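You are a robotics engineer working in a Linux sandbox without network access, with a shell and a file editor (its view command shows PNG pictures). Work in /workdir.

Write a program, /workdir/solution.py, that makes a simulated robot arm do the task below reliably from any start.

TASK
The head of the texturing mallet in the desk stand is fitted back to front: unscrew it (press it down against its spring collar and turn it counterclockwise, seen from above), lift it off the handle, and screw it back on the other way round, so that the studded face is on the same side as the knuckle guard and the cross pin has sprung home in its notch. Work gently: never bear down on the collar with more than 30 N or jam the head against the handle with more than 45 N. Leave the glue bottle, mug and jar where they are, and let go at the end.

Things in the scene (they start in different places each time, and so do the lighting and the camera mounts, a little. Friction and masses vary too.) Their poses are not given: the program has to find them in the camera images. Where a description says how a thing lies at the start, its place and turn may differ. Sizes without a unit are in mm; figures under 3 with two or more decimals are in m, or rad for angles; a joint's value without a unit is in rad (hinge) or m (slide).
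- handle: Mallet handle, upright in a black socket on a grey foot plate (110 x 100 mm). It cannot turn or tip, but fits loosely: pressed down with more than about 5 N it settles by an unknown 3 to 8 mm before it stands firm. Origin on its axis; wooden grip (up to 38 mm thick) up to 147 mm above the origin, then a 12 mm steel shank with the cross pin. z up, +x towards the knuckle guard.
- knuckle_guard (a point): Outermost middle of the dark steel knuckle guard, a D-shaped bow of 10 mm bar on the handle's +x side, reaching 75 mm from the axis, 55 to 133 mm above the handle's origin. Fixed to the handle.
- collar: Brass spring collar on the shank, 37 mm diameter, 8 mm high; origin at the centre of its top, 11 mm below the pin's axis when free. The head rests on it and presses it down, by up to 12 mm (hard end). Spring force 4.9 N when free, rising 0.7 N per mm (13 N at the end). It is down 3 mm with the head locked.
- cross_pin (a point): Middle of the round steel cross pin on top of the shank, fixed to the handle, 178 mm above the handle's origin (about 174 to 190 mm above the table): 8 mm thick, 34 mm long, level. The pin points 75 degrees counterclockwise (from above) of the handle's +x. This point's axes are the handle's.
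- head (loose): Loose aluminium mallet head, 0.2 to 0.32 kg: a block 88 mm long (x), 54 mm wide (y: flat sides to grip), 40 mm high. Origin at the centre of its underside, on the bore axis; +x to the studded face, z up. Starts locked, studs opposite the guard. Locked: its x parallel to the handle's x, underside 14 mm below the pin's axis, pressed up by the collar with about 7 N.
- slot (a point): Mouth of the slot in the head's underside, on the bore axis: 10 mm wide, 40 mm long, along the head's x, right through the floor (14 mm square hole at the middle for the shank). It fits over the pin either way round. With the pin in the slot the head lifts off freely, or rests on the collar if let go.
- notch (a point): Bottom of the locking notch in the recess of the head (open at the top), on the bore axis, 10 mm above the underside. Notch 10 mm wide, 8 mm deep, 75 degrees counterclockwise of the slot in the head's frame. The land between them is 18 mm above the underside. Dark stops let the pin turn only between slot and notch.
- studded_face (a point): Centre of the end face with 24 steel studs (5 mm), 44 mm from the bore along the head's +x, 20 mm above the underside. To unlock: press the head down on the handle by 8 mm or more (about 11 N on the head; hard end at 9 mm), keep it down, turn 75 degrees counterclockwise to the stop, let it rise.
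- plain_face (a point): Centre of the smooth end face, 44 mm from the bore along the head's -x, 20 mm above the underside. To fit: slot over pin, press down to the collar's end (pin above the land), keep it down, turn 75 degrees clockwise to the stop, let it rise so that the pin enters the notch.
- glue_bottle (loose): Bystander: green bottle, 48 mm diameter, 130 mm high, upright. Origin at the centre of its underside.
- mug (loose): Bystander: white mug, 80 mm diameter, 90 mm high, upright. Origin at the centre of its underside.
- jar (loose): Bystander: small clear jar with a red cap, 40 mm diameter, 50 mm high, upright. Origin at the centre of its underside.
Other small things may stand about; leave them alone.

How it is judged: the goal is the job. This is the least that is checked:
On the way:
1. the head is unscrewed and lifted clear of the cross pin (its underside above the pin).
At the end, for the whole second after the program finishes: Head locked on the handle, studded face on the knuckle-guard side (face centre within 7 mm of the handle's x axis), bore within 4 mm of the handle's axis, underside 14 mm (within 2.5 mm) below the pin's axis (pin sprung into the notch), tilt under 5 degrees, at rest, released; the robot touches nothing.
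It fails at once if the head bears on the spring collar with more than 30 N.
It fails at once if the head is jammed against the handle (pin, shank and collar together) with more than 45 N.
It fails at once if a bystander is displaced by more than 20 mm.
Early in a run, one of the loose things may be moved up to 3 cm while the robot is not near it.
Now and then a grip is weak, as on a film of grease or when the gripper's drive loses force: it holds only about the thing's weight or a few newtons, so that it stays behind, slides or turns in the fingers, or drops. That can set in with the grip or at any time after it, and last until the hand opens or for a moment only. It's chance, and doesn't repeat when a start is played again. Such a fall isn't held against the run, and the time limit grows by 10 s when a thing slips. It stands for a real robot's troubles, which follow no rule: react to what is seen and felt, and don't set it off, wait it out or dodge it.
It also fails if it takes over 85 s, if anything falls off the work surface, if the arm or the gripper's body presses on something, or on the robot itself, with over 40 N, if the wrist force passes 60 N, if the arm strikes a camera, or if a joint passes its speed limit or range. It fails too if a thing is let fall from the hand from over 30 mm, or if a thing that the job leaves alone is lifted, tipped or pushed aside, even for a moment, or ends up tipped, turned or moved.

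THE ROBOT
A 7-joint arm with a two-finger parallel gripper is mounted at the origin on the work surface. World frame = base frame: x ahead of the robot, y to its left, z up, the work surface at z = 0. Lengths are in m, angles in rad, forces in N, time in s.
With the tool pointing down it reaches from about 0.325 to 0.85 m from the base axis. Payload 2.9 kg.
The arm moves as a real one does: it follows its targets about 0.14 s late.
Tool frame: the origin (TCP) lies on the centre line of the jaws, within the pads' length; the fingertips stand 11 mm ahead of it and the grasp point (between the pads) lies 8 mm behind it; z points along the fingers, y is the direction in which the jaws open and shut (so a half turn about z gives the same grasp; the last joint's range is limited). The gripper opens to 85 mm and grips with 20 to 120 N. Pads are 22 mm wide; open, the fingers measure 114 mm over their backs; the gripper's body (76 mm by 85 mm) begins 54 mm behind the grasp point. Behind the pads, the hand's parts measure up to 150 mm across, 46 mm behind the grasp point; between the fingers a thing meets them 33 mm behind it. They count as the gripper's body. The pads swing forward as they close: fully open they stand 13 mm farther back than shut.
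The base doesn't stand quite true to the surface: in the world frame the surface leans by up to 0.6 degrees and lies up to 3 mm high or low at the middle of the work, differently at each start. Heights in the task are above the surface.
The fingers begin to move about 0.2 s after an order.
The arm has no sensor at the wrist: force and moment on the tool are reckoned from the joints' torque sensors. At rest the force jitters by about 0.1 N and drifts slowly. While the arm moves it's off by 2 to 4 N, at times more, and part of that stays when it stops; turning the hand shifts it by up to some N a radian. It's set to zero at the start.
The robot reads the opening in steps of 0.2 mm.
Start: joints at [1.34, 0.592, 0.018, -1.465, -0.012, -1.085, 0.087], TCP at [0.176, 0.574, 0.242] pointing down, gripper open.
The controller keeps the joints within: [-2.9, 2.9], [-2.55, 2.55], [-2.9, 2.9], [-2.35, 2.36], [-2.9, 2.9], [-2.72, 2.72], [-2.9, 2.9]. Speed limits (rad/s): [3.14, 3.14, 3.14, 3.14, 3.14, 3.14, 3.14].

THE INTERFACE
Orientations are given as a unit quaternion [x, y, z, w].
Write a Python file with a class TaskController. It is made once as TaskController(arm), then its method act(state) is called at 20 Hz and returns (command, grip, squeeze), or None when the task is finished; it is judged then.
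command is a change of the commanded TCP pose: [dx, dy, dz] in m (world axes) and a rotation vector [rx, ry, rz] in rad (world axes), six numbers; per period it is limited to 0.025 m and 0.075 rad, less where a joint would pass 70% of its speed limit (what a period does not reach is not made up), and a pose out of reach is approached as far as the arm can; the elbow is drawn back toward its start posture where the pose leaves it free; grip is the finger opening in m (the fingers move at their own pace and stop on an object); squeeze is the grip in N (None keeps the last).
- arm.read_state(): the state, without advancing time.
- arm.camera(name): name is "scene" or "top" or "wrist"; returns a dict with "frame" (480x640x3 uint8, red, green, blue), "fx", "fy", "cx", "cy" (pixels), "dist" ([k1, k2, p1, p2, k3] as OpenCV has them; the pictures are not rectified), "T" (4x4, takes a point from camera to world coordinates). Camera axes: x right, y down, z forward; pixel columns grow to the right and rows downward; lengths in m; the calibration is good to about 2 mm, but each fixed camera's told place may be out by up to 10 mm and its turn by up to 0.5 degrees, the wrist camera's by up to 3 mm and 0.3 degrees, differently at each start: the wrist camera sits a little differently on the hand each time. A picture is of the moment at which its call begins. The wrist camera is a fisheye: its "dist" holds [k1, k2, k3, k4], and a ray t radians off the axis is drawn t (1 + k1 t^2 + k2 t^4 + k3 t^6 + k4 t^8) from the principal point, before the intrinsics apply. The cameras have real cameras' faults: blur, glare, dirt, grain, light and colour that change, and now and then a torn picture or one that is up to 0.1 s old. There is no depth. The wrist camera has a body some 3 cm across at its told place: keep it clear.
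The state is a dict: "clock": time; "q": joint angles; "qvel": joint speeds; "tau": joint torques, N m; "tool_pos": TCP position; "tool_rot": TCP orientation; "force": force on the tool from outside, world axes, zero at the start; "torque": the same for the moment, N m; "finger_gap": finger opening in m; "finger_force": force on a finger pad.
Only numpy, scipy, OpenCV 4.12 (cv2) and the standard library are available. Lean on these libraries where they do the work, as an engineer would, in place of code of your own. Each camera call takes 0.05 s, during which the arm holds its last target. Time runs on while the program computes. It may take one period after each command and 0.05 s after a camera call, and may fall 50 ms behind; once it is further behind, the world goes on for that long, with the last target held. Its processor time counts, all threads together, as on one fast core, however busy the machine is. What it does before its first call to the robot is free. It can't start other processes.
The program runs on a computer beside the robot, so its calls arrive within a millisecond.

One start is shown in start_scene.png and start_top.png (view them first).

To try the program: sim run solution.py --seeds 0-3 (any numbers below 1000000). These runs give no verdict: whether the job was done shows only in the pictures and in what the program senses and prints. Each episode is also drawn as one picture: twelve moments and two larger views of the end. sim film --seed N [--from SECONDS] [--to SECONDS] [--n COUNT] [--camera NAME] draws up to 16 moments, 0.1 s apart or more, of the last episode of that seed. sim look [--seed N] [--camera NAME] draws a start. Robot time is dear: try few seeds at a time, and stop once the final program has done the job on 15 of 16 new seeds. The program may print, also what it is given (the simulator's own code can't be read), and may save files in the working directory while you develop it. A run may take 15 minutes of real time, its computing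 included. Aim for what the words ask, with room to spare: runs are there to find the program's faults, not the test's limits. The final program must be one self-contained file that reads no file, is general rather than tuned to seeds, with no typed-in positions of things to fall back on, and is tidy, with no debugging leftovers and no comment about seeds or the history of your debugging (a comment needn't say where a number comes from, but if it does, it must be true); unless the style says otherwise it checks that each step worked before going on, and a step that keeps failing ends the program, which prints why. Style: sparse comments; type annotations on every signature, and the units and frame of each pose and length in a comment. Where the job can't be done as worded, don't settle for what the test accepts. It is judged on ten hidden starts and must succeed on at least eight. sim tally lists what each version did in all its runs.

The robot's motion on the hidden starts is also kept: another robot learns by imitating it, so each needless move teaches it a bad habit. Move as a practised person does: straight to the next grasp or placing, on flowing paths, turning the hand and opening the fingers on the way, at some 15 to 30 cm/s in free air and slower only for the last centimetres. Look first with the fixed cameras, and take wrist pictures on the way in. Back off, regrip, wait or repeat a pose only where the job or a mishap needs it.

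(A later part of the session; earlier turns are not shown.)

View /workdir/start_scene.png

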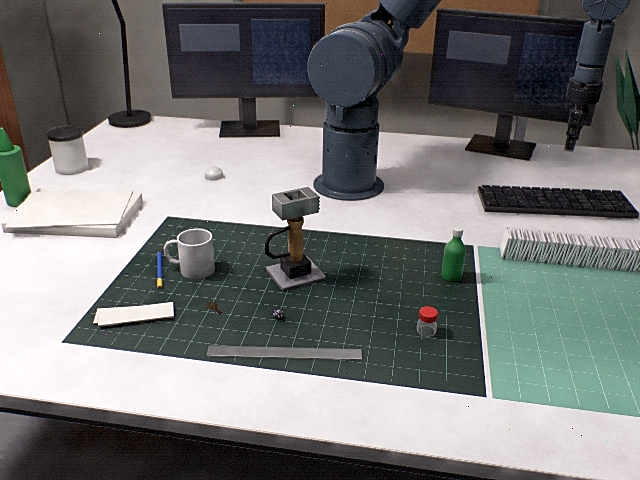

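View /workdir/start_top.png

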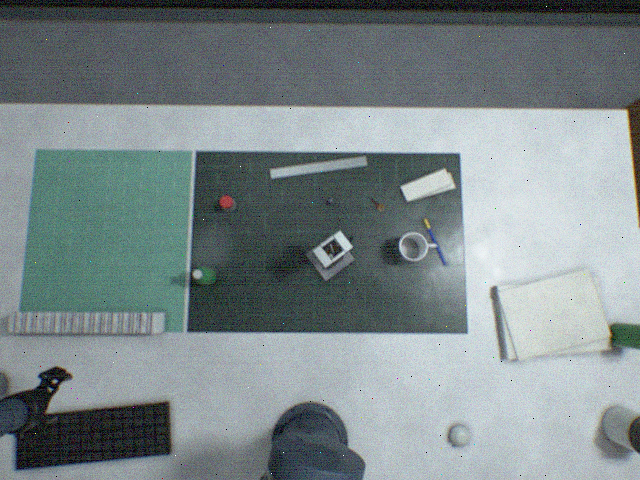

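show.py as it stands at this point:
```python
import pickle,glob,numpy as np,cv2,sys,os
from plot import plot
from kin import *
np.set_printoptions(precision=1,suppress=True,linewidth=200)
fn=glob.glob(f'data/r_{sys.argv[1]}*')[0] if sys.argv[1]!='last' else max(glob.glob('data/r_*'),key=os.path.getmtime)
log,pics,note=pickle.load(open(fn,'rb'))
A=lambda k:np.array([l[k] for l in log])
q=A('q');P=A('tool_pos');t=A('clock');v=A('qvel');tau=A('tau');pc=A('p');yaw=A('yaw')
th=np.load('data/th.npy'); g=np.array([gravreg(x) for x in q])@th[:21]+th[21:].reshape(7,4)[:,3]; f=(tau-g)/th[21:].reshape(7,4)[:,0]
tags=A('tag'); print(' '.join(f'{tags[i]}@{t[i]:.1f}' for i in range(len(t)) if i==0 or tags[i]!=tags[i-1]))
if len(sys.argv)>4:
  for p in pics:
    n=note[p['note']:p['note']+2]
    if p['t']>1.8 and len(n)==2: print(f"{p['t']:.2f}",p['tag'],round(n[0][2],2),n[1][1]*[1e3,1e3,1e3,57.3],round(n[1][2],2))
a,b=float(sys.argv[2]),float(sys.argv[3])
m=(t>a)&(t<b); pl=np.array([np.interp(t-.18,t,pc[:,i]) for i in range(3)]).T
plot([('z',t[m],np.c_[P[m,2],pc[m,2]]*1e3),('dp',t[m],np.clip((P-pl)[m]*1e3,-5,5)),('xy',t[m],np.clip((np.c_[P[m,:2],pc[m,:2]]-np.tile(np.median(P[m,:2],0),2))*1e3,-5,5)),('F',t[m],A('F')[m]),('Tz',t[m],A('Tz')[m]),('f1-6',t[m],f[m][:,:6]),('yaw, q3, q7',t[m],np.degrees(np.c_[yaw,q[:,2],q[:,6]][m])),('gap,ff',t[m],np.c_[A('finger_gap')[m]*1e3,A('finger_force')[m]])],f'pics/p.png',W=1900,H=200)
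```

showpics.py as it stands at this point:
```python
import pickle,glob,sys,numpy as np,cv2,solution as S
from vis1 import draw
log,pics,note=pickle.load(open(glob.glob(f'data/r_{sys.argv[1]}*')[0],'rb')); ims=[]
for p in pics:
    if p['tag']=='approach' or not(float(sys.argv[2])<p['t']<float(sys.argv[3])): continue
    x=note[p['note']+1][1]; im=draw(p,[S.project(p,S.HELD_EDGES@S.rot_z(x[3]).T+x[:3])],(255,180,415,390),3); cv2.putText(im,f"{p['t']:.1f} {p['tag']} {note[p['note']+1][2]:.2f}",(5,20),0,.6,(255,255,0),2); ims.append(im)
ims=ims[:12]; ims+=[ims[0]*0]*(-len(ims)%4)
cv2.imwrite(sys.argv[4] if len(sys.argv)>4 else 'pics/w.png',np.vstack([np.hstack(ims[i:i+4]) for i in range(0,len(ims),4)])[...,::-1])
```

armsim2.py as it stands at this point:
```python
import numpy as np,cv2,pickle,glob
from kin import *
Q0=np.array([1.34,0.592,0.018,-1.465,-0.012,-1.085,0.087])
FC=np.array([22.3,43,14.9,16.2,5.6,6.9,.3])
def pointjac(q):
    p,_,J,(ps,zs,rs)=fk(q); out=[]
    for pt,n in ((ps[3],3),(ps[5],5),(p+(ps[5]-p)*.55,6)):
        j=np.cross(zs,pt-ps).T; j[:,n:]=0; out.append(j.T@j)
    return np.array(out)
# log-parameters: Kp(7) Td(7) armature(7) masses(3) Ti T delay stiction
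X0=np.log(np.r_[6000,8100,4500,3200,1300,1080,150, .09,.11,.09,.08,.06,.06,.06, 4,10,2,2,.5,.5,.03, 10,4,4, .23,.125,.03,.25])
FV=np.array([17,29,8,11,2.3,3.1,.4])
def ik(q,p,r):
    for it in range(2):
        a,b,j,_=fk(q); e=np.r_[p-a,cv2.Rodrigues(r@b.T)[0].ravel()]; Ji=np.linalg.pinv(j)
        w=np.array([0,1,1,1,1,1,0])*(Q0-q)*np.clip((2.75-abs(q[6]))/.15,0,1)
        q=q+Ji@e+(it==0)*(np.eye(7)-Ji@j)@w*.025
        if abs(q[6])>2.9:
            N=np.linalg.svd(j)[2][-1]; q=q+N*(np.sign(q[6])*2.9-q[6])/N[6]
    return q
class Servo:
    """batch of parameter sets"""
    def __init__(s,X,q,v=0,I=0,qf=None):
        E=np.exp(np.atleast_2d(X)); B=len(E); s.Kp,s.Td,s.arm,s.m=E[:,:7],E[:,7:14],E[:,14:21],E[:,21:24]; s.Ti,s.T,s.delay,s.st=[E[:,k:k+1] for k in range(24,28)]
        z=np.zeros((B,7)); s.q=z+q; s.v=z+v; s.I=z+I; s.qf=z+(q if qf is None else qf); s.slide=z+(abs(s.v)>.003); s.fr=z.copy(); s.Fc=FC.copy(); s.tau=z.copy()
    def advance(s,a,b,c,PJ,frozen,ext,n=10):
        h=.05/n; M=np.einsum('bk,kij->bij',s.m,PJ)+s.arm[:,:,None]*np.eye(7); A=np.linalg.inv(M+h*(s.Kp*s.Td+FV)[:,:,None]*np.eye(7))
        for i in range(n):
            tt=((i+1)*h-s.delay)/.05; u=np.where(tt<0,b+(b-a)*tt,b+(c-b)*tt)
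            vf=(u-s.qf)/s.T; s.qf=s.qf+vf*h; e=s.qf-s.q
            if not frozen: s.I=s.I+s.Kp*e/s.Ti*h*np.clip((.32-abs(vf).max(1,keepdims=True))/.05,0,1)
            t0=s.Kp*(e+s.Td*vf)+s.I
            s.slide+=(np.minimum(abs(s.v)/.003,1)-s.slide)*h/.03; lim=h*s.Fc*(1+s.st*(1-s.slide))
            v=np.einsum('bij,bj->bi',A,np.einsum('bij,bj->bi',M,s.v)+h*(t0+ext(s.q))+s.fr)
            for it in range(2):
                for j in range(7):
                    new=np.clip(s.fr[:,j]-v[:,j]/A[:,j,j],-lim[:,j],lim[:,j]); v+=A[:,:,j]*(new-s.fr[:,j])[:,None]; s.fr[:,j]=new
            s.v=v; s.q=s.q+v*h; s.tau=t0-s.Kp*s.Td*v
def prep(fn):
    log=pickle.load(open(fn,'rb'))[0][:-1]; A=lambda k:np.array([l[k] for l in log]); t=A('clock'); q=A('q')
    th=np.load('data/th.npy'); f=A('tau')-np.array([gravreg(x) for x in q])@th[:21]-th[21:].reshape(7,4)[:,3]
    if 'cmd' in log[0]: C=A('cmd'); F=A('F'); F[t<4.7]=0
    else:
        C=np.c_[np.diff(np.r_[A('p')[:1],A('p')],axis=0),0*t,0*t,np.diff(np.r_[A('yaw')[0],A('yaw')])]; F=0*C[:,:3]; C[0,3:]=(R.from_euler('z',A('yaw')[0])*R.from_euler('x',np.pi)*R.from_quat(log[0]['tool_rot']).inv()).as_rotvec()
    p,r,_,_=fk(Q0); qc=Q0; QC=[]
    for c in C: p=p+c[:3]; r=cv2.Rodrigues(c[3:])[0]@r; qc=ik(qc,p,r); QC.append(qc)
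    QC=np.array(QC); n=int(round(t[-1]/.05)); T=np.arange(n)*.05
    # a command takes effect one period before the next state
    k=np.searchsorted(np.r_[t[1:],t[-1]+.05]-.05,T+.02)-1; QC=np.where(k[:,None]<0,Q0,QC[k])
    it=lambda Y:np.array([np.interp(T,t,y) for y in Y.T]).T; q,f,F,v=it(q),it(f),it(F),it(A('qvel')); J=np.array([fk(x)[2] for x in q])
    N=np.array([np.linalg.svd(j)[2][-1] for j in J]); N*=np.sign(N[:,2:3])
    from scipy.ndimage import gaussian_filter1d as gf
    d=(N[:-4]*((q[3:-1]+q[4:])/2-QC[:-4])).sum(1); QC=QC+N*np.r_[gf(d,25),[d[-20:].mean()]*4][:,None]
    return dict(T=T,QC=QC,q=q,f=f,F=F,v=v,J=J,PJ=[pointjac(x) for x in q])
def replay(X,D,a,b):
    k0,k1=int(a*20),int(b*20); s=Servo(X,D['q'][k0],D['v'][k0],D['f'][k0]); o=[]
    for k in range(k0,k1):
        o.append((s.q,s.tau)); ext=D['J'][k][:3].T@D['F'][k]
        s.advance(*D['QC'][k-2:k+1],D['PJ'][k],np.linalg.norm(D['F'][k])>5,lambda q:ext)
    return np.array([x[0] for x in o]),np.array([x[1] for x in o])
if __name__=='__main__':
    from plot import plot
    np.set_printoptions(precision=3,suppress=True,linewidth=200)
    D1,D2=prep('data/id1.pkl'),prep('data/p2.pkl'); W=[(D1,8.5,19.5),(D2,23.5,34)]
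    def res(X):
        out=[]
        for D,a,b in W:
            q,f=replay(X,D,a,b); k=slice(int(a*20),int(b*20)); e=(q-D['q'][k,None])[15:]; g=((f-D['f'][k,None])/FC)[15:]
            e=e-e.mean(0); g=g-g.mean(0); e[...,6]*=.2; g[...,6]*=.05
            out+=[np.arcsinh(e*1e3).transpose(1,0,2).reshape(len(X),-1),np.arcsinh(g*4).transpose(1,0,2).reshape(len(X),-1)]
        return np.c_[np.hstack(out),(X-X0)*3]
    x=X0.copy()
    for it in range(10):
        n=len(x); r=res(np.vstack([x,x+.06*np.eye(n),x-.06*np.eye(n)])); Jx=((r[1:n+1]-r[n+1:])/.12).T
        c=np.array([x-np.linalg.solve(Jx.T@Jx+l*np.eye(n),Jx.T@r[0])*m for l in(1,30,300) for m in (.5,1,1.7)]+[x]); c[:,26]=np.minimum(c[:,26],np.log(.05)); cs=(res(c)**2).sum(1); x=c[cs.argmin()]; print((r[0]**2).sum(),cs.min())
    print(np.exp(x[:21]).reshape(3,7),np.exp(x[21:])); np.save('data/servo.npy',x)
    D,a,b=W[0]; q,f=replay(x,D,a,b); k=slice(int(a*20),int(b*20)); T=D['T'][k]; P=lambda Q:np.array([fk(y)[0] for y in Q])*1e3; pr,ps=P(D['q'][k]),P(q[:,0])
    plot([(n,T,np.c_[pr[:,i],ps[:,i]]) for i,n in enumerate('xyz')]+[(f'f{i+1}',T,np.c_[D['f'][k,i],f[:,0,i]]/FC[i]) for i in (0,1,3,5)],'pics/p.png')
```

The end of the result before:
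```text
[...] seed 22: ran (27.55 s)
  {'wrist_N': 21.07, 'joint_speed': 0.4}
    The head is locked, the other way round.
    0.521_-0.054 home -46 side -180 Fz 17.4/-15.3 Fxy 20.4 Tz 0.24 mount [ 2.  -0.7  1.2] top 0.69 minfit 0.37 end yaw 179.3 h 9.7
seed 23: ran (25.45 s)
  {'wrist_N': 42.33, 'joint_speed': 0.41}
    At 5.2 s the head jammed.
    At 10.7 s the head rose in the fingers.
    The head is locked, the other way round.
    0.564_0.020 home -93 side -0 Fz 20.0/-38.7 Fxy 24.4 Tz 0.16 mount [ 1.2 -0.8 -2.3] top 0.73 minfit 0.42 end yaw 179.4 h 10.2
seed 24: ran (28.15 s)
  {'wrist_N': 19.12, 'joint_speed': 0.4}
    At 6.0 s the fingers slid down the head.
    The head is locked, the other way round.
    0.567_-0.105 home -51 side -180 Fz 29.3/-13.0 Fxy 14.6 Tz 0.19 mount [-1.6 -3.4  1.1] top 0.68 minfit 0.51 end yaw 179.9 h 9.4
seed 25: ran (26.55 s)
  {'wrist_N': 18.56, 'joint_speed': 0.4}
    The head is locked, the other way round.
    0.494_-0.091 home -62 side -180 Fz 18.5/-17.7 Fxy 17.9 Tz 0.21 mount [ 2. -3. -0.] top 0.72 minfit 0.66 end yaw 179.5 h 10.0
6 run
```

```bash
cd /workdir; python3 show.py 0.612 3 17 v; cp pics/p.png pics/p2.png; python3 show.py 0.509 3 22 v
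```

View /workdir/pics/p2.png

View /workdir/pics/p.png

```text
approach@0.0 grasp@4.5 release@5.0 reposition@5.4 grasp@5.6 release@6.2 reposition@6.5 grasp@6.7 unlock/press@7.2 unlock/twist@9.6 flip@11.7 flip/seat@12.7 release@14.1 reposition@14.5 grasp@14.8 flip@15.4 flip/seat@19.1 lock/press@20.6 lock/twist@22.9 lock/rise_to@25.1 release@25.4 withdraw@25.8 @26.9
2.55 approach 0.73 [602.2   4.1 212.5 -90.9] 0.8
2.75 approach 0.78 [602.    3.7 212.3 -91. ] 0.82
2.95 approach 0.76 [601.8   3.8 212.3 -90.9] 0.93
3.15 approach 0.76 [601.7   3.7 212.1 -90.8] 0.97
3.35 approach 0.77 [601.5   3.8 211.8 -90.9] 0.93
3.55 approach 0.76 [601.5   3.9 212.5 -91. ] 0.93
3.75 approach 0.73 [601.5   4.  212.3 -90.8] 0.85
4.90 grasp 0.53 [ 0.  -0.1 25.9  0. ] 0.81
5.40 release 0.52 [ 1.5  2.  27.5  0.1] 0.79
6.05 grasp 0.57 [ 3.2 -0.1 24.7 -0.3] 0.83
6.55 release 0.51 [ 0.1 -2.5 24.5 -0.9] 0.79
7.15 grasp 0.52 [-0.6  0.1 22.5  1.5] 0.83
7.95 unlock/press 0.53 [-0.4  0.  22.8  1.1] 0.83
9.50 unlock/press 0.52 [-0.4  0.  22.8  1.2] 0.8
12.65 flip 0.53 [-2.  -1.2 18.2  1.2] 0.53
12.70 flip 0.53 [-1.9 -1.2 18.3  1.2] 0.53
14.50 release 0.6 [ 0.3  1.8 18.7  2.1] 0.72
15.30 grasp 0.56 [ 0.3 -0.8 20.5  0.2] 0.55
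16.15 flip 0.56 [ 1.1 -0.3 23.2  0.2] 0.64
19.10 flip 0.53 [-0.  -0.1 22.4  0. ] 0.82
21.10 lock/press 0.55 [-0.1 -0.2 22.3 -0. ] 0.82
22.85 lock/press 0.57 [-0.1 -0.1 22.4  0.1] 0.81
25.80 release 0.62 [ 1.2  1.6 22.2 -1. ] 0.78
approach@0.0 grasp@4.3 unlock/press@4.8 release@5.3 reposition@5.8 grasp@6.2 unlock/press@6.8 unlock/twist@8.7 rise_to@10.8 release@11.2 reposition@11.7 grasp@15.6 flip@16.1 flip/seat@16.9 release@18.3 reposition@18.7 grasp@19.1 flip@19.6 flip/seat@23.4 lock/press@24.9 lock/twist@26.6 lock/rise_to@28.6 release@29.0 withdraw@29.4 @30.4
2.40 approach 0.74 [512.8  -3.6 212.6 -62.1] 0.52
2.60 approach 0.73 [512.9  -4.9 207.3 -61.2] 0.8
2.80 approach 0.76 [512.7  -5.  206.7 -61.5] 0.89
3.00 approach 0.73 [512.4  -4.8 205.7 -61.9] 0.93
3.20 approach 0.74 [512.5  -4.8 206.2 -61.6] 0.85
3.40 approach 0.75 [512.5  -4.9 206.4 -61.7] 0.82
3.60 approach 0.73 [512.3  -4.9 206.3 -61.3] 0.72
4.75 grasp 0.49 [-0.9 -0.5 24.3  0.1] 0.66
5.35 unlock/press 0.46 [-0.7 -0.3 30.2 -0.6] 0.68
5.40 unlock/press 0.47 [-0.6 -0.3 31.2 -0.4] 0.7
5.85 release 0.51 [-0.3 -1.  29.7 -0.3] 0.7
6.65 grasp 0.51 [-0.5 -0.3 23.1 -0.1] 0.74
7.25 unlock/press 0.51 [-0.5 -0.4 23.1 -0.2] 0.75
8.55 unlock/press 0.51 [-0.5 -0.2 23.1 -0.3] 0.7
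11.65 release 0.52 [ 1.6 -0.4 25.3  1. ] 0.81
16.05 grasp 0.61 [-0.8 -0.3 17.9 -0.1] 0.87
16.90 flip 0.61 [-0.9 -0.3 17.9  0.1] 0.81
16.95 flip 0.61 [-0.9 -0.3 17.9  0.1] 0.8
18.70 release 0.64 [-0.4 -0.5 16.2 -0.2] 0.84
19.55 grasp 0.54 [ 0.7 -0.3 23.5  0.2] 0.81
20.40 flip 0.53 [ 0.6 -0.4 23.5  0.3] 0.74
23.35 flip 0.57 [-0.5 -0.3 23.5  0.1] 0.65
25.35 lock/press 0.58 [-0.9 -0.3 23.1 -0. ] 0.72
26.50 lock/press 0.58 [-0.7 -0.3 23.3  0.1] 0.72
29.40 release 0.51 [-1.3  2.7 23.9 -0.3] 0.71
```

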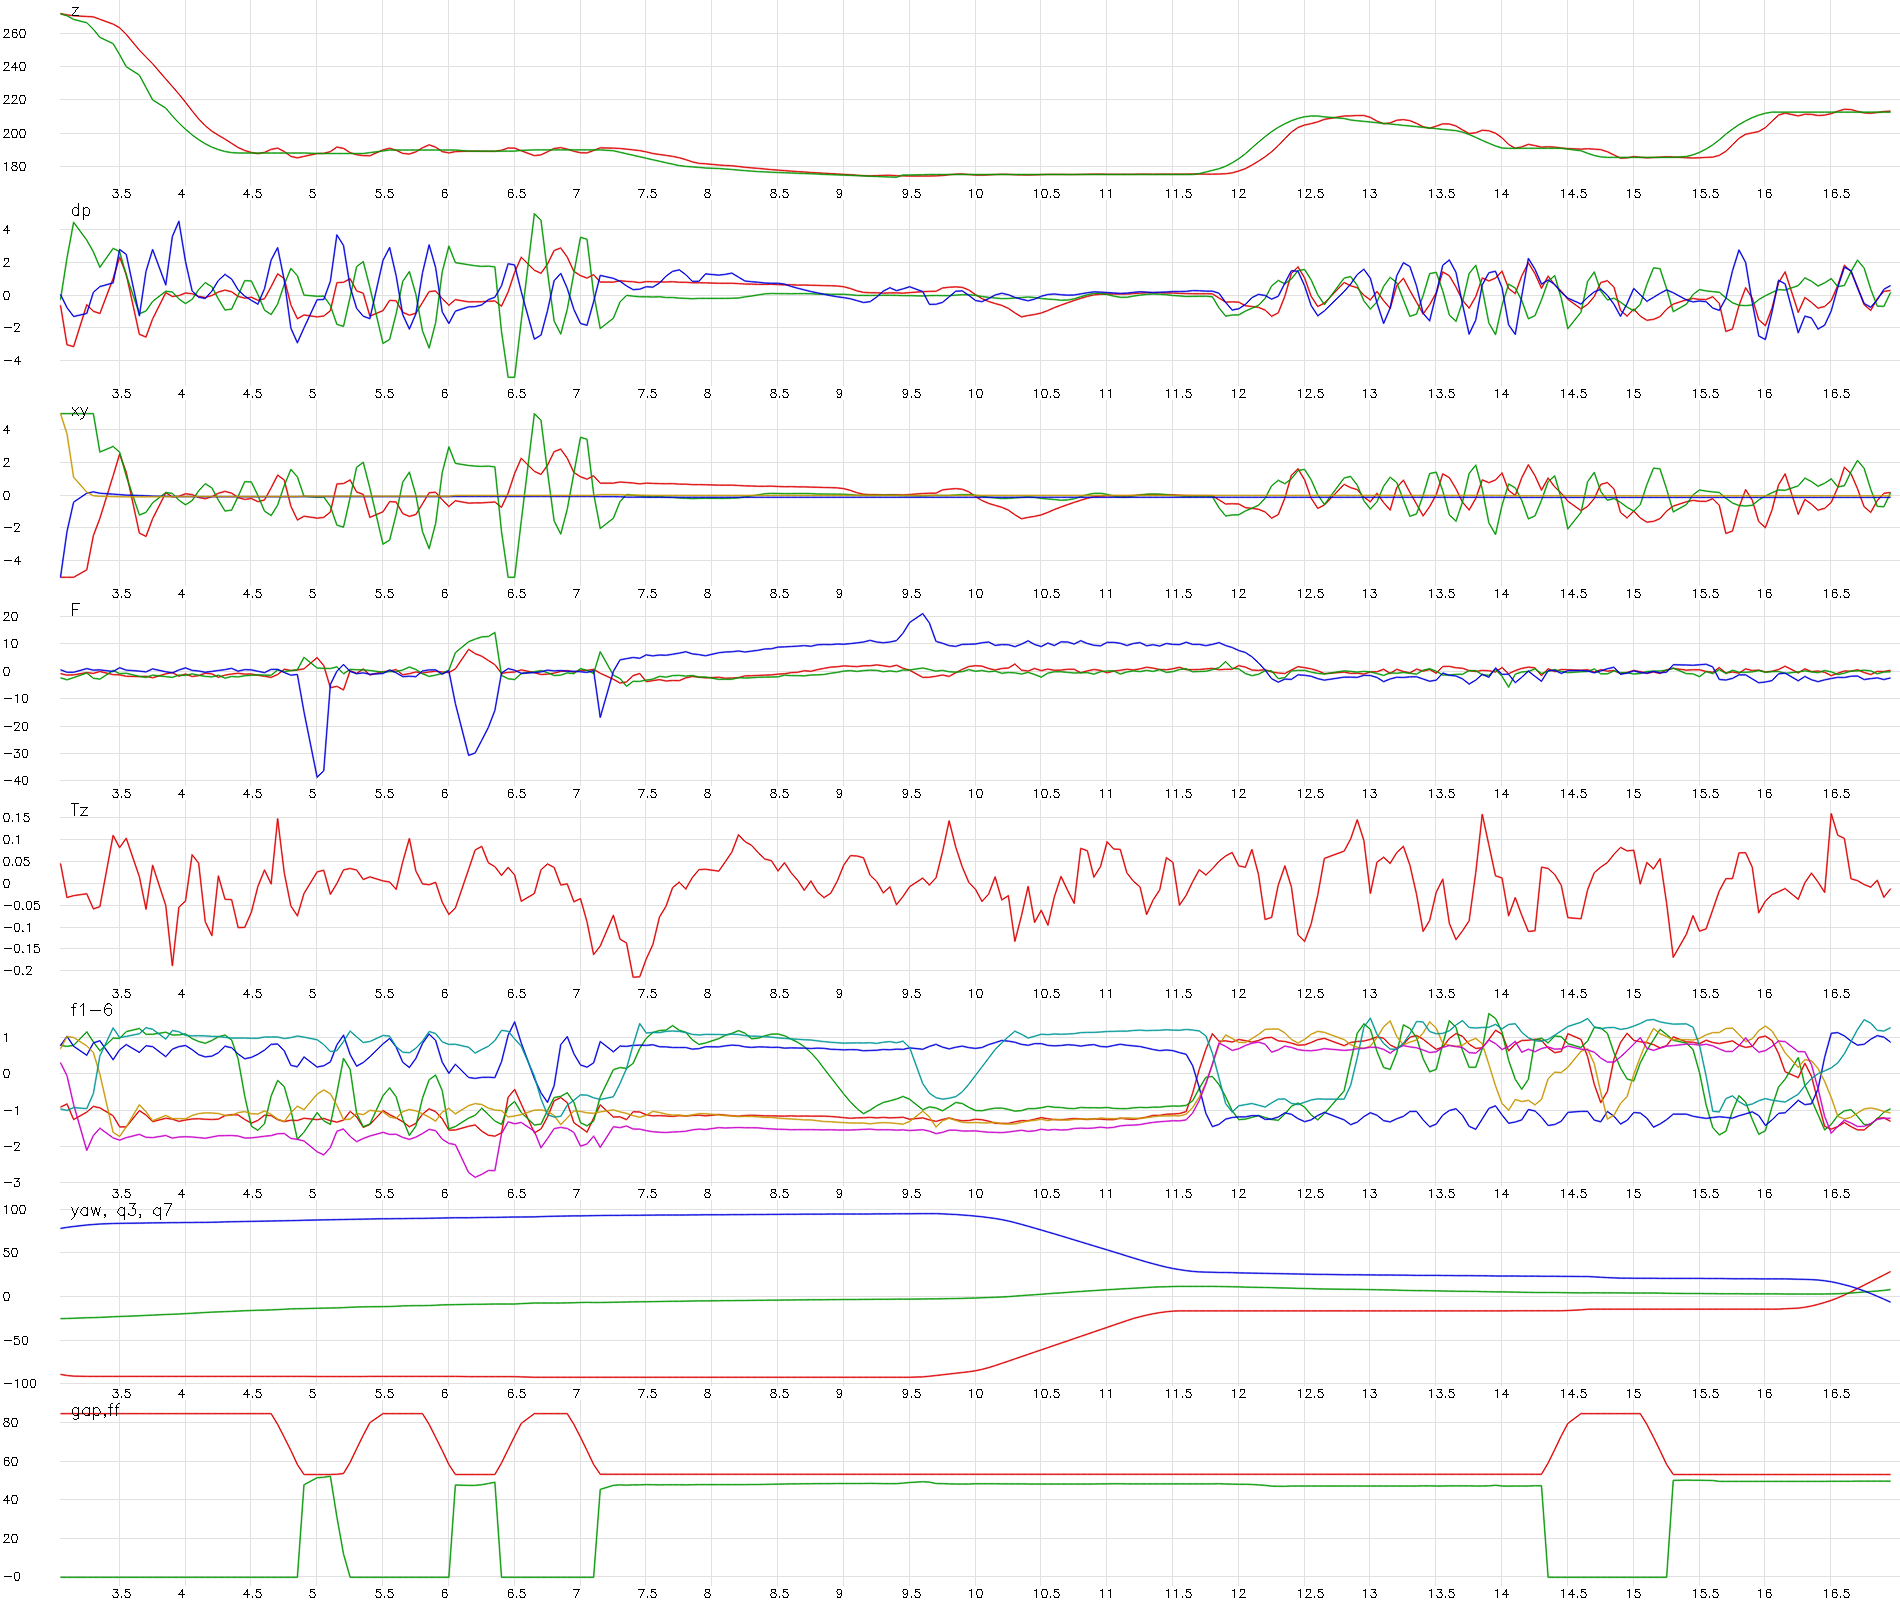

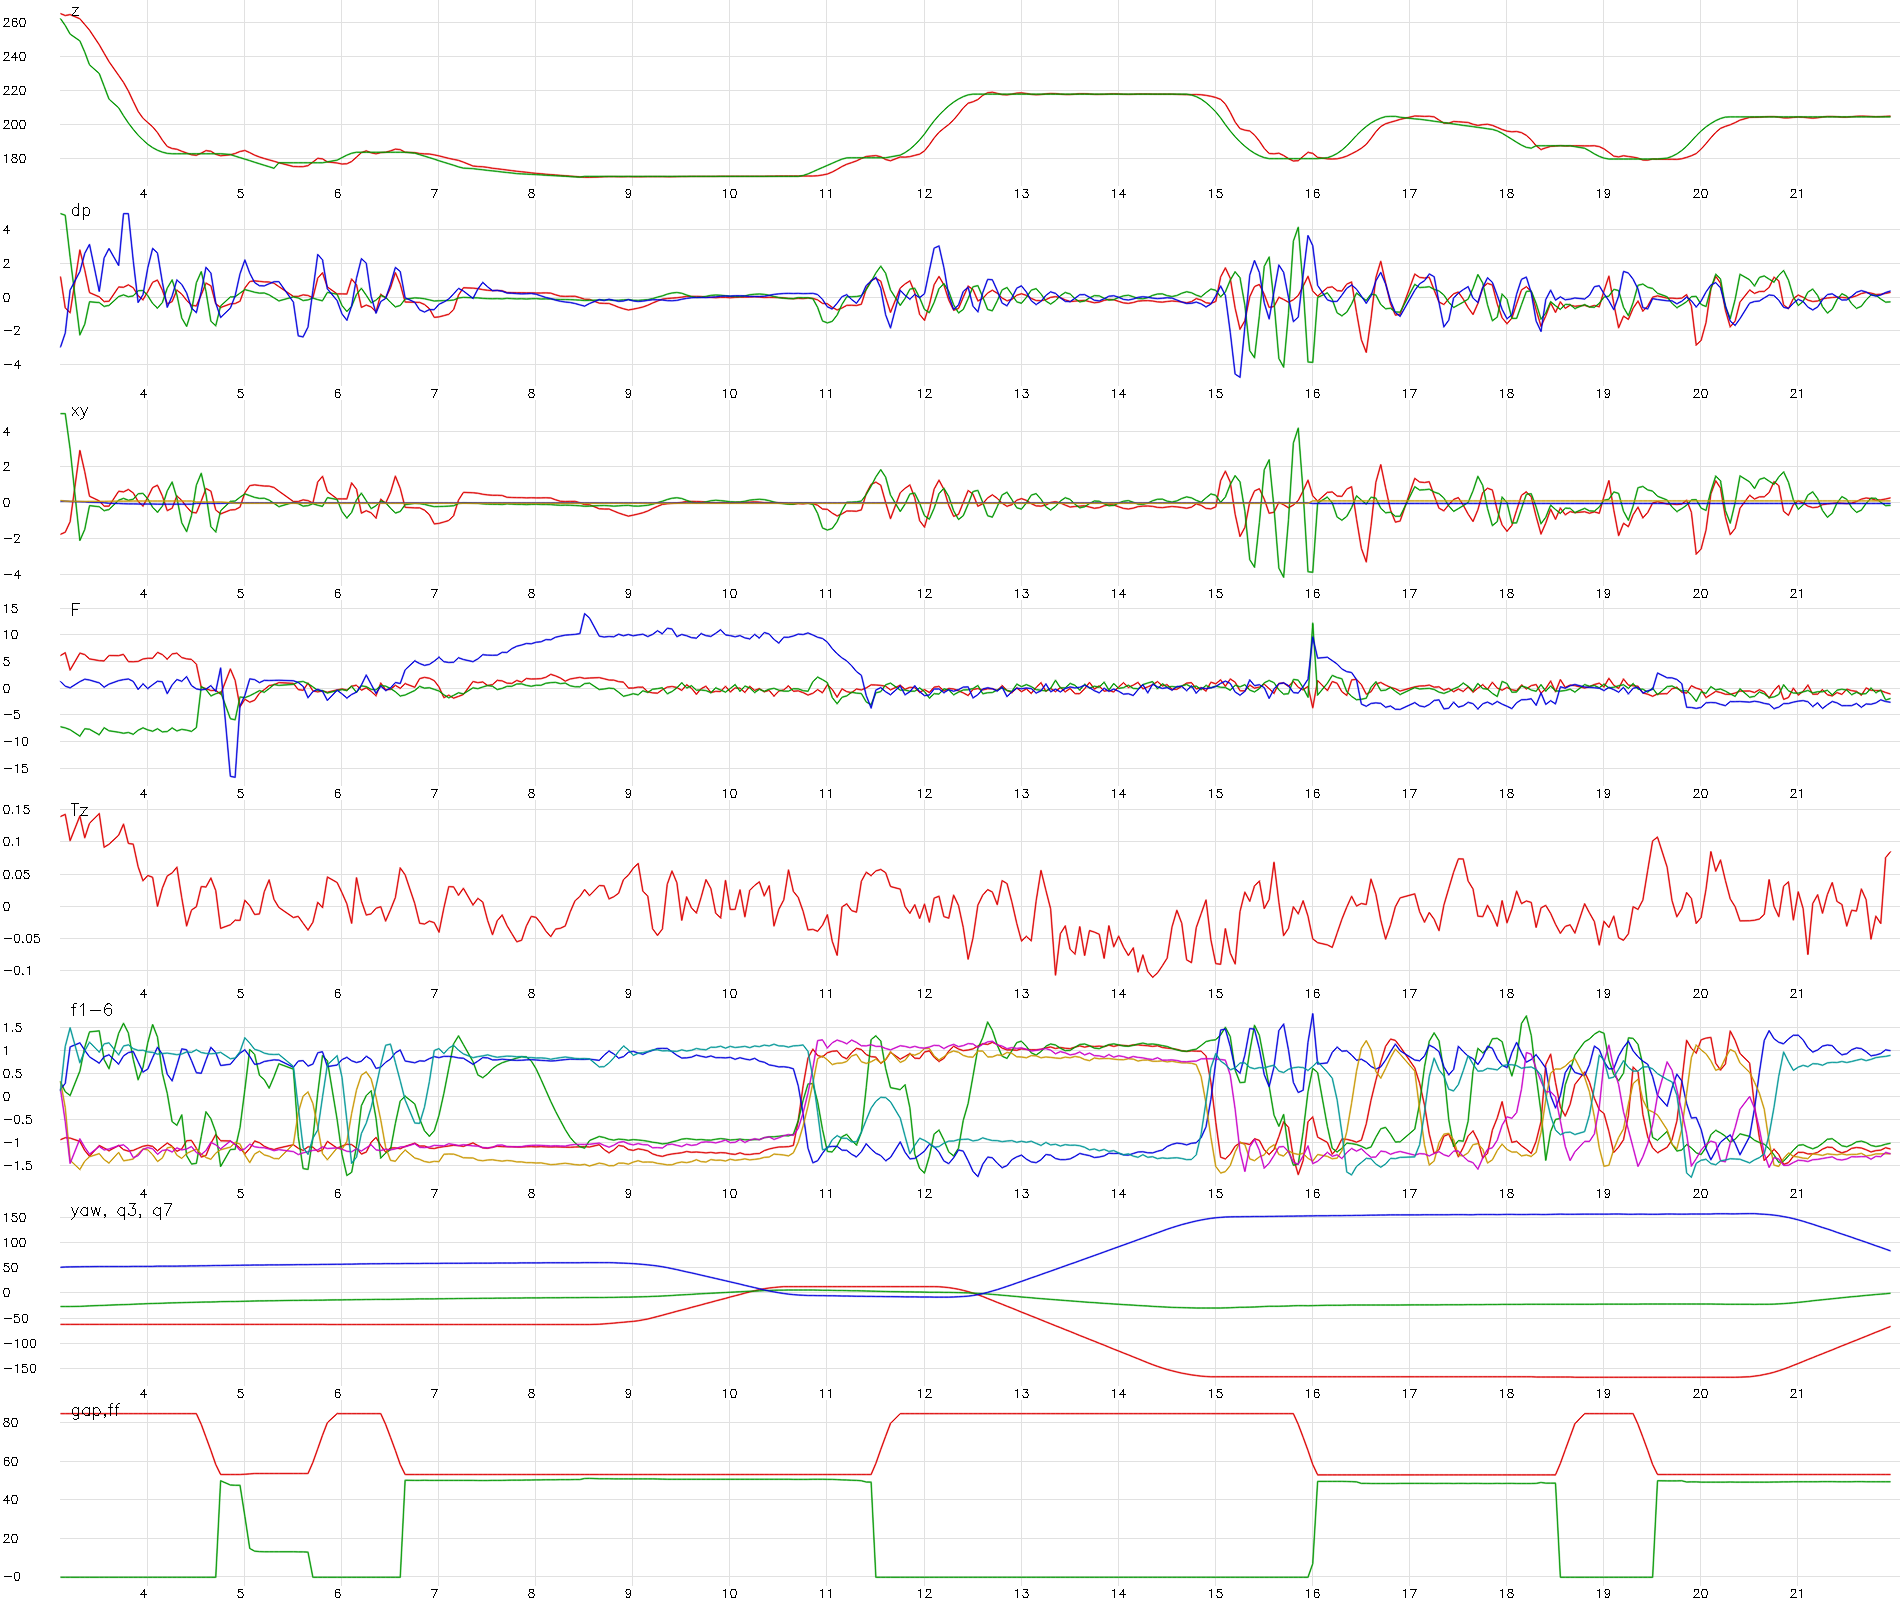

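```bash
cd /workdir; cp data/r_0.612* data/id2.pkl; cp data/r_0.509* data/id3.pkl; python3 showpics.py 0.612 7 17; python3 - <<'E'
import pickle,numpy as np
np.set_printoptions(precision=3,suppress=True,linewidth=200)
log=pickle.load(open('data/id2.pkl','rb'))[0]; A=lambda k:np.array([l[k] for l in log]); t=A('clock');q=A('q');v=A('qvel')
k=np.array([i for i in range(80,len(t)-2) if t[i+2]-t[i-2]<.21])
vc=(8*(q[k+1]-q[k-1])-(q[k+2]-q[k-2]))/.6; ac=(q[k+1]-2*q[k]+q[k-1])/.0025
for j in range(6): print(j,np.linalg.lstsq(np.c_[vc[:,j],ac[:,j]],v[k,j],rcond=None)[0])
s=open('armsim2.py').read()
s=s.replace("D1,D2=prep('data/id1.pkl'),prep('data/p2.pkl'); W=[(D1,8.5,19.5),(D2,23.5,34)]","D1,D2,D3,D4=[prep(f'data/{n}.pkl') for n in ('id1','p2','id2','id3')]; W=[(D3,11.2,17),(D4,11,22),(D3,3.0,4.8),(D1,12,15.5),(D2,23.5,34)]")
s=s.replace("x=X0.copy()","x=np.load('data/servo.npy')").replace("np.save('data/servo.npy',x)","np.save('data/servo2.npy',x)").replace("D,a,b=W[0]","D,a,b=W[1]").replace("(0,1,3,5)","(0,1,2,3,4,5)")
open('armsim2.py','w').write(s)
E
OMP_NUM_THREADS=1 python3 armsim2.py
```

View /workdir/pics/p.png

View /workdir/pics/w.png

```text
0 [1.002 0.001]
1 [1.01 0.  ]
2 [ 1.001 -0.002]
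3 [1.003 0.003]
4 [ 0.996 -0.005]
5 [1.011 0.   ]
4603.95362117175 4603.95362117175
4603.95362117175 4603.95362117175
4603.95362117175 4603.95362117175
4603.95362117175 4603.95362117175
4603.95362117175 4603.95362117175
4603.95362117175 4603.95362117175
4603.95362117175 4603.95362117175
4603.95362117175 4603.95362117175
4603.95362117175 4603.95362117175
4603.95362117175 4603.95362117175
[[5585.287 7368.628 4840.706 3276.348 1484.669 1028.985   78.447]
 [   0.077    0.083    0.087    0.038    0.042    0.031    0.07 ]
 [   3.018   31.546    1.93     1.788    0.383    0.258    0.03 ]] [10.123  3.236  5.785  0.275  0.093  0.034  0.225]
```

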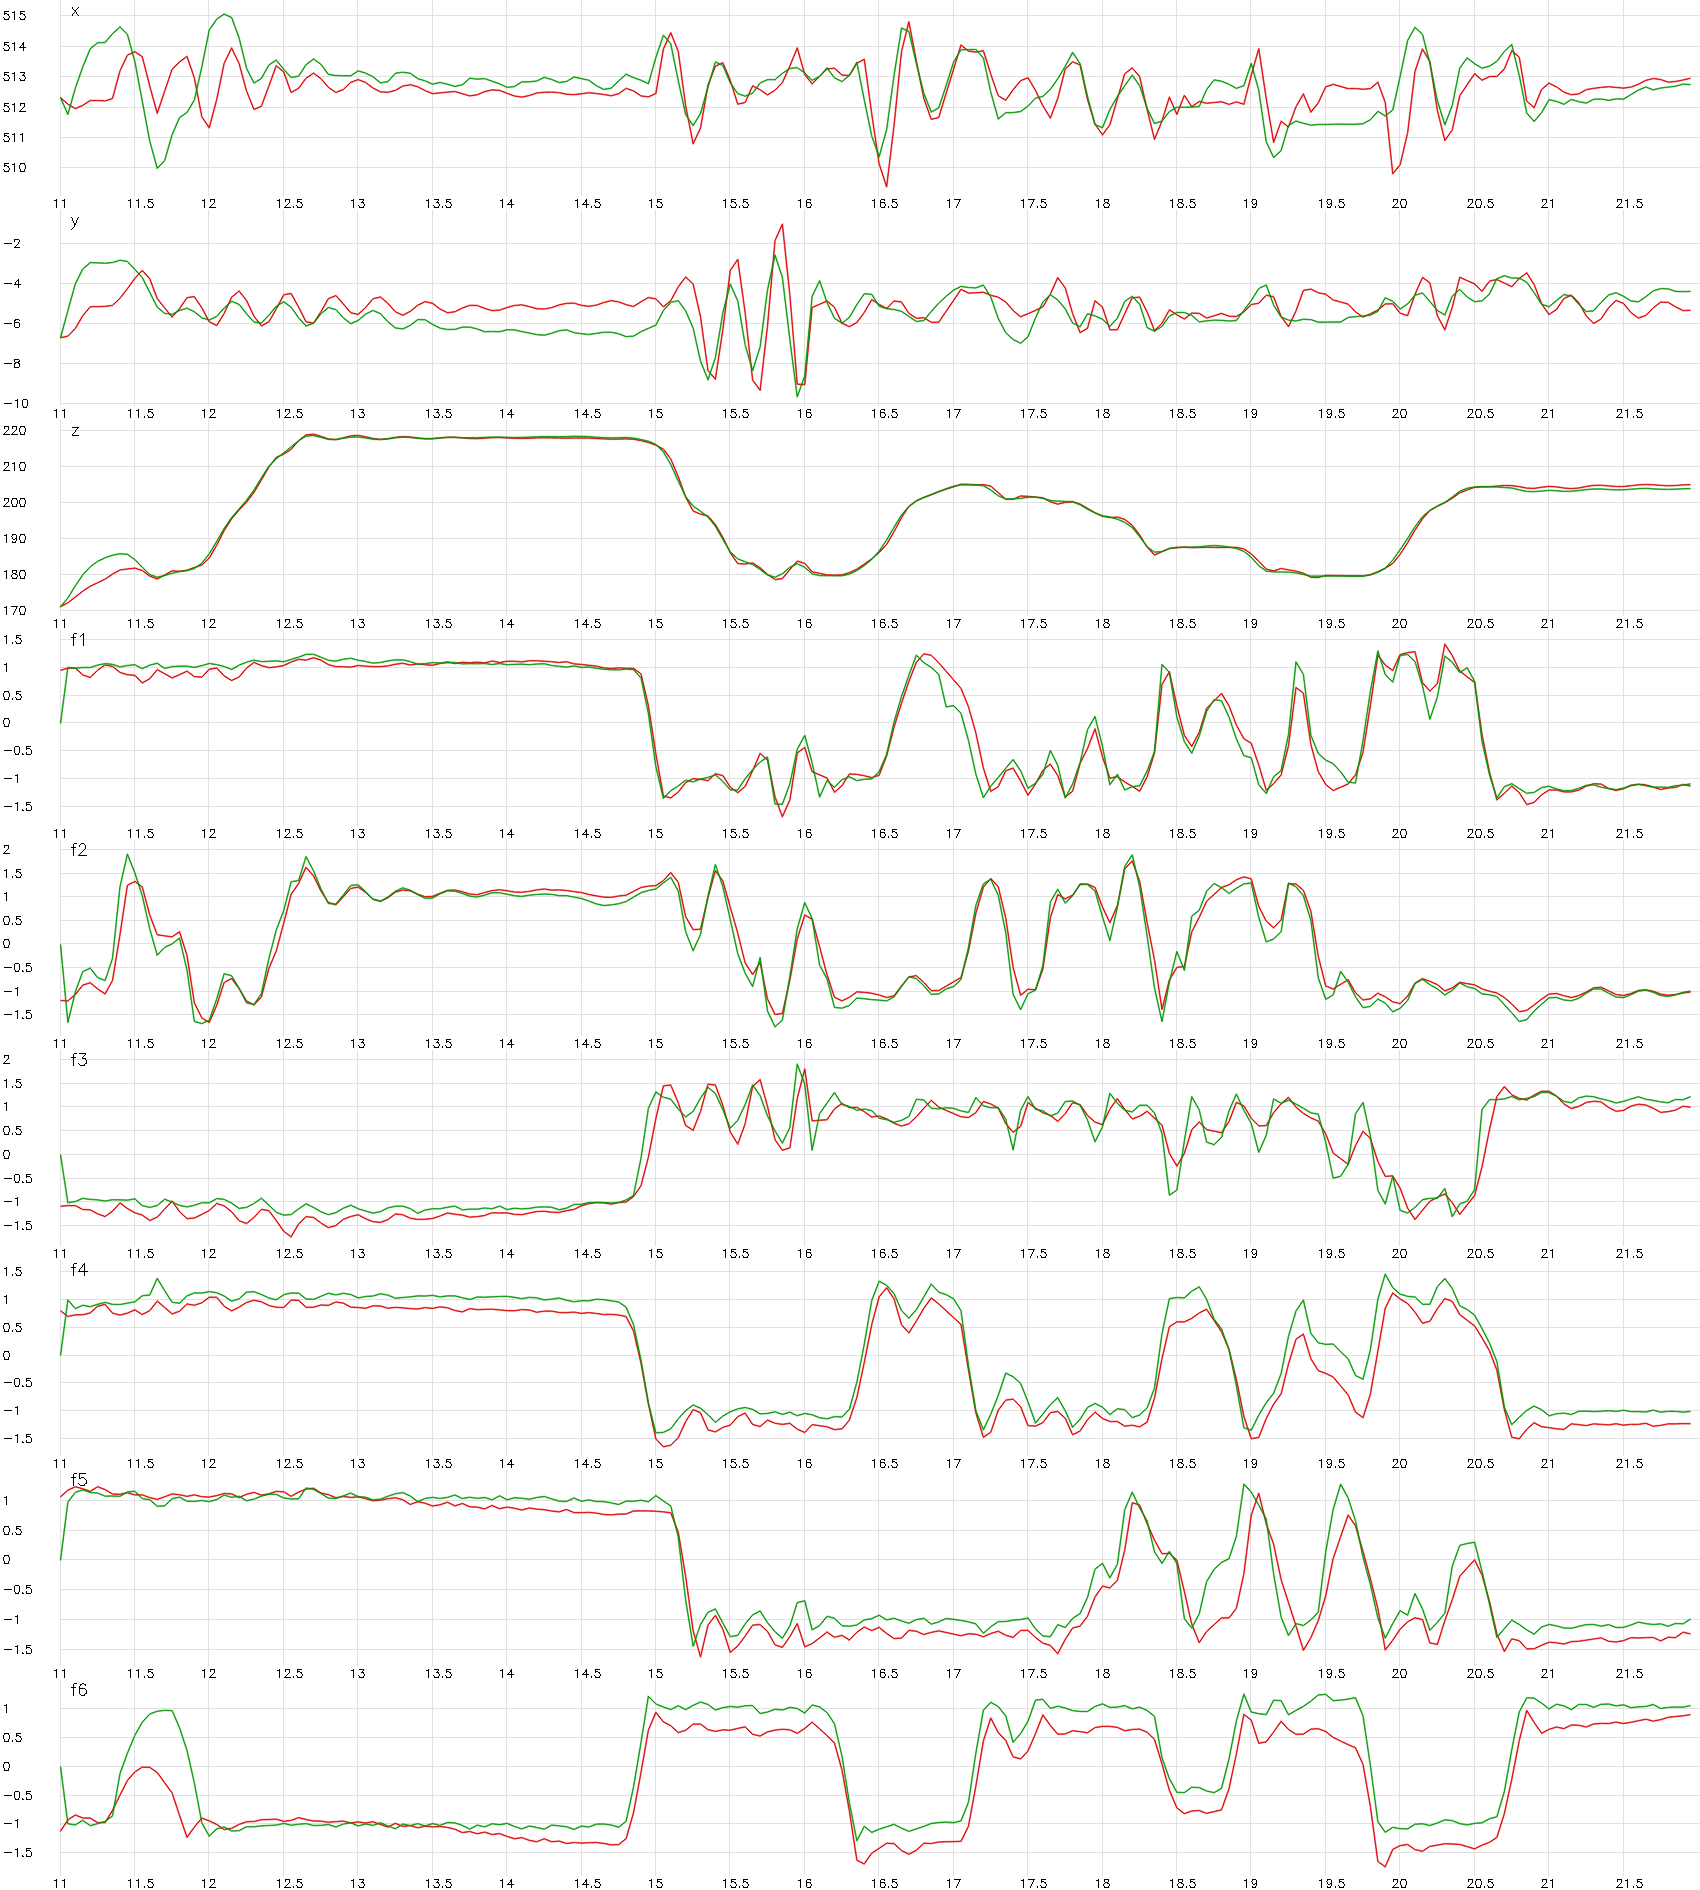

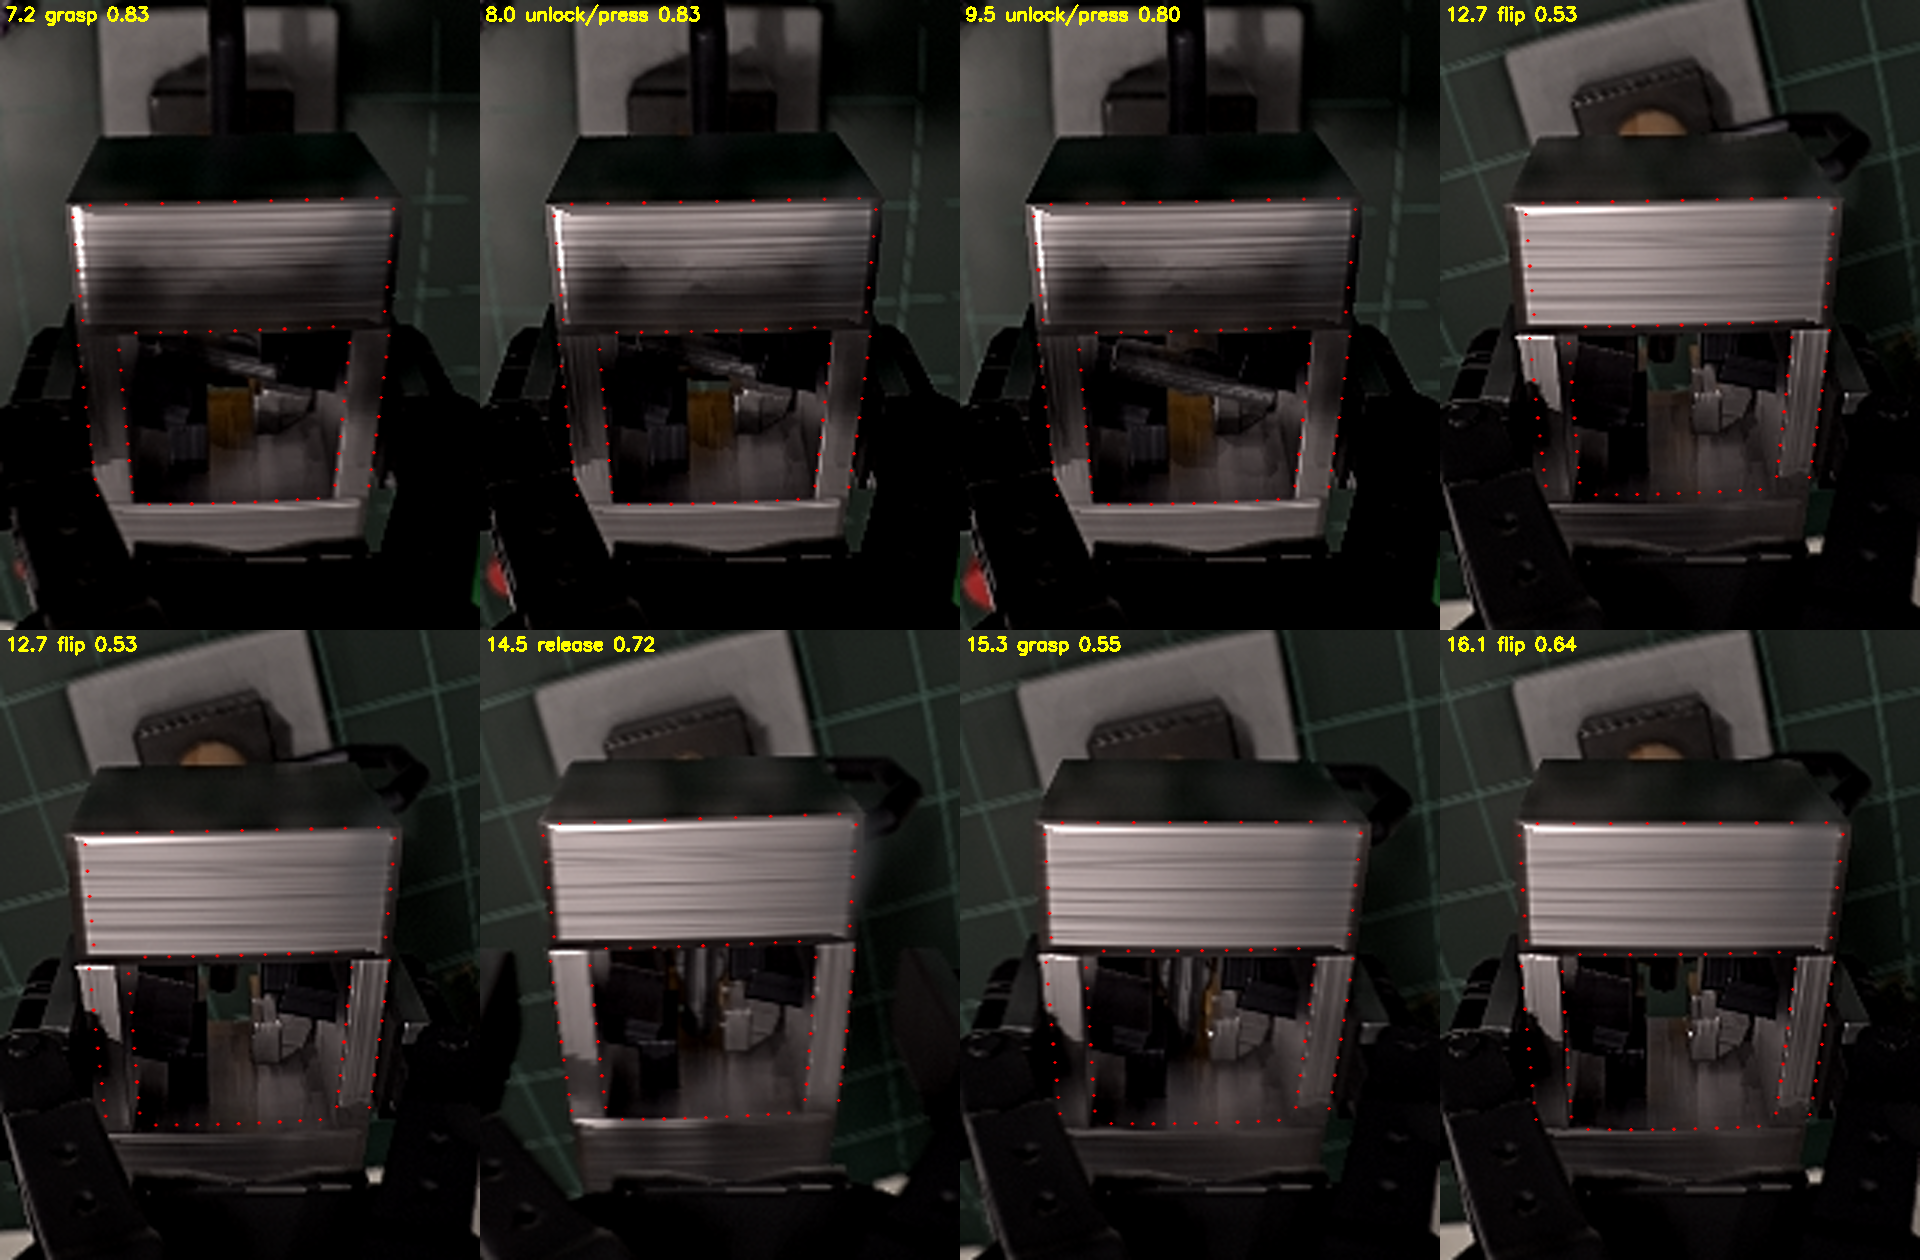

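```bash
cd /workdir; cat > fit3.py <<'E'
from armsim2 import *
from scipy.ndimage import gaussian_filter1d as gf
from multiprocessing import Pool
np.set_printoptions(precision=3,suppress=True,linewidth=200)
D1,D2,D3,D4=[prep(f'data/{n}.pkl') for n in ('id1','p2','id2','id3')]
W=[(D3,12.3,17.5),(D4,12,22),(D1,10,15),(D2,23.5,31.5),(D3,19,20.7)]
def part(a):
    X,i=a; D,a,b=W[i]; q,f=replay(X,D,a,b); k=slice(int(a*20),int(b*20)); e=(q-D['q'][k,None])[10:]; g=((f-D['f'][k,None])/FC)[10:]
    e=e-gf(e,6,axis=0); g=g-gf(g,6,axis=0); e[...,6]*=.3; g[...,6]*=0
    return np.log1p((e*2e3)**2).sum((0,2))+np.log1p((g*8)**2).sum((0,2))
x=np.load('data/servo.npy'); x[9]=np.log(.05); C=np.eye(28)*.25**2; rg=np.random.RandomState(0)
with Pool(4) as P:
  for it in range(45):
    X=x+rg.multivariate_normal(np.zeros(28),C,200); X[0]=x; X[:,26]=np.minimum(X[:,26],np.log(.05))
    c=sum(P.map(part,[(X,i) for i in range(len(W))]))+3*((X-X0)**2).sum(1); c=np.nan_to_num(c,nan=1e9); b=X[np.argsort(c)[:40]]
    C=.7*C+.3*((b-x).T@(b-x))/40; x=b.mean(0)
    if it%5==0: print(c[0],c.min())
print(np.exp(x[:21]).reshape(3,7),np.exp(x[21:])); np.save('data/servo2.npy',x)
E
OMP_NUM_THREADS=1 OPENBLAS_NUM_THREADS=1 python3 fit3.py
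```

```text
2779.8512858813906 2779.8512858813906
2268.738832083216 2268.738832083216
2160.4255225266443 2160.4255225266443
2103.505197104881 2103.505197104881
2012.0361770235509 2012.0361770235509
1973.9419345455838 1973.9419345455838
1954.3432420324307 1932.2952602494813
1941.347658070196 1877.3673224569898
1838.1481861563468 1838.1481861563468
[[4640.561 7002.242 3491.015 2950.976 1218.865 1013.139  109.726]
 [   0.085    0.076    0.044    0.05     0.028    0.026    0.045]
 [   4.311   24.851    3.373    3.998    0.277    0.513    0.024]] [8.388 3.576 6.019 0.255 0.094 0.038 0.172]
```

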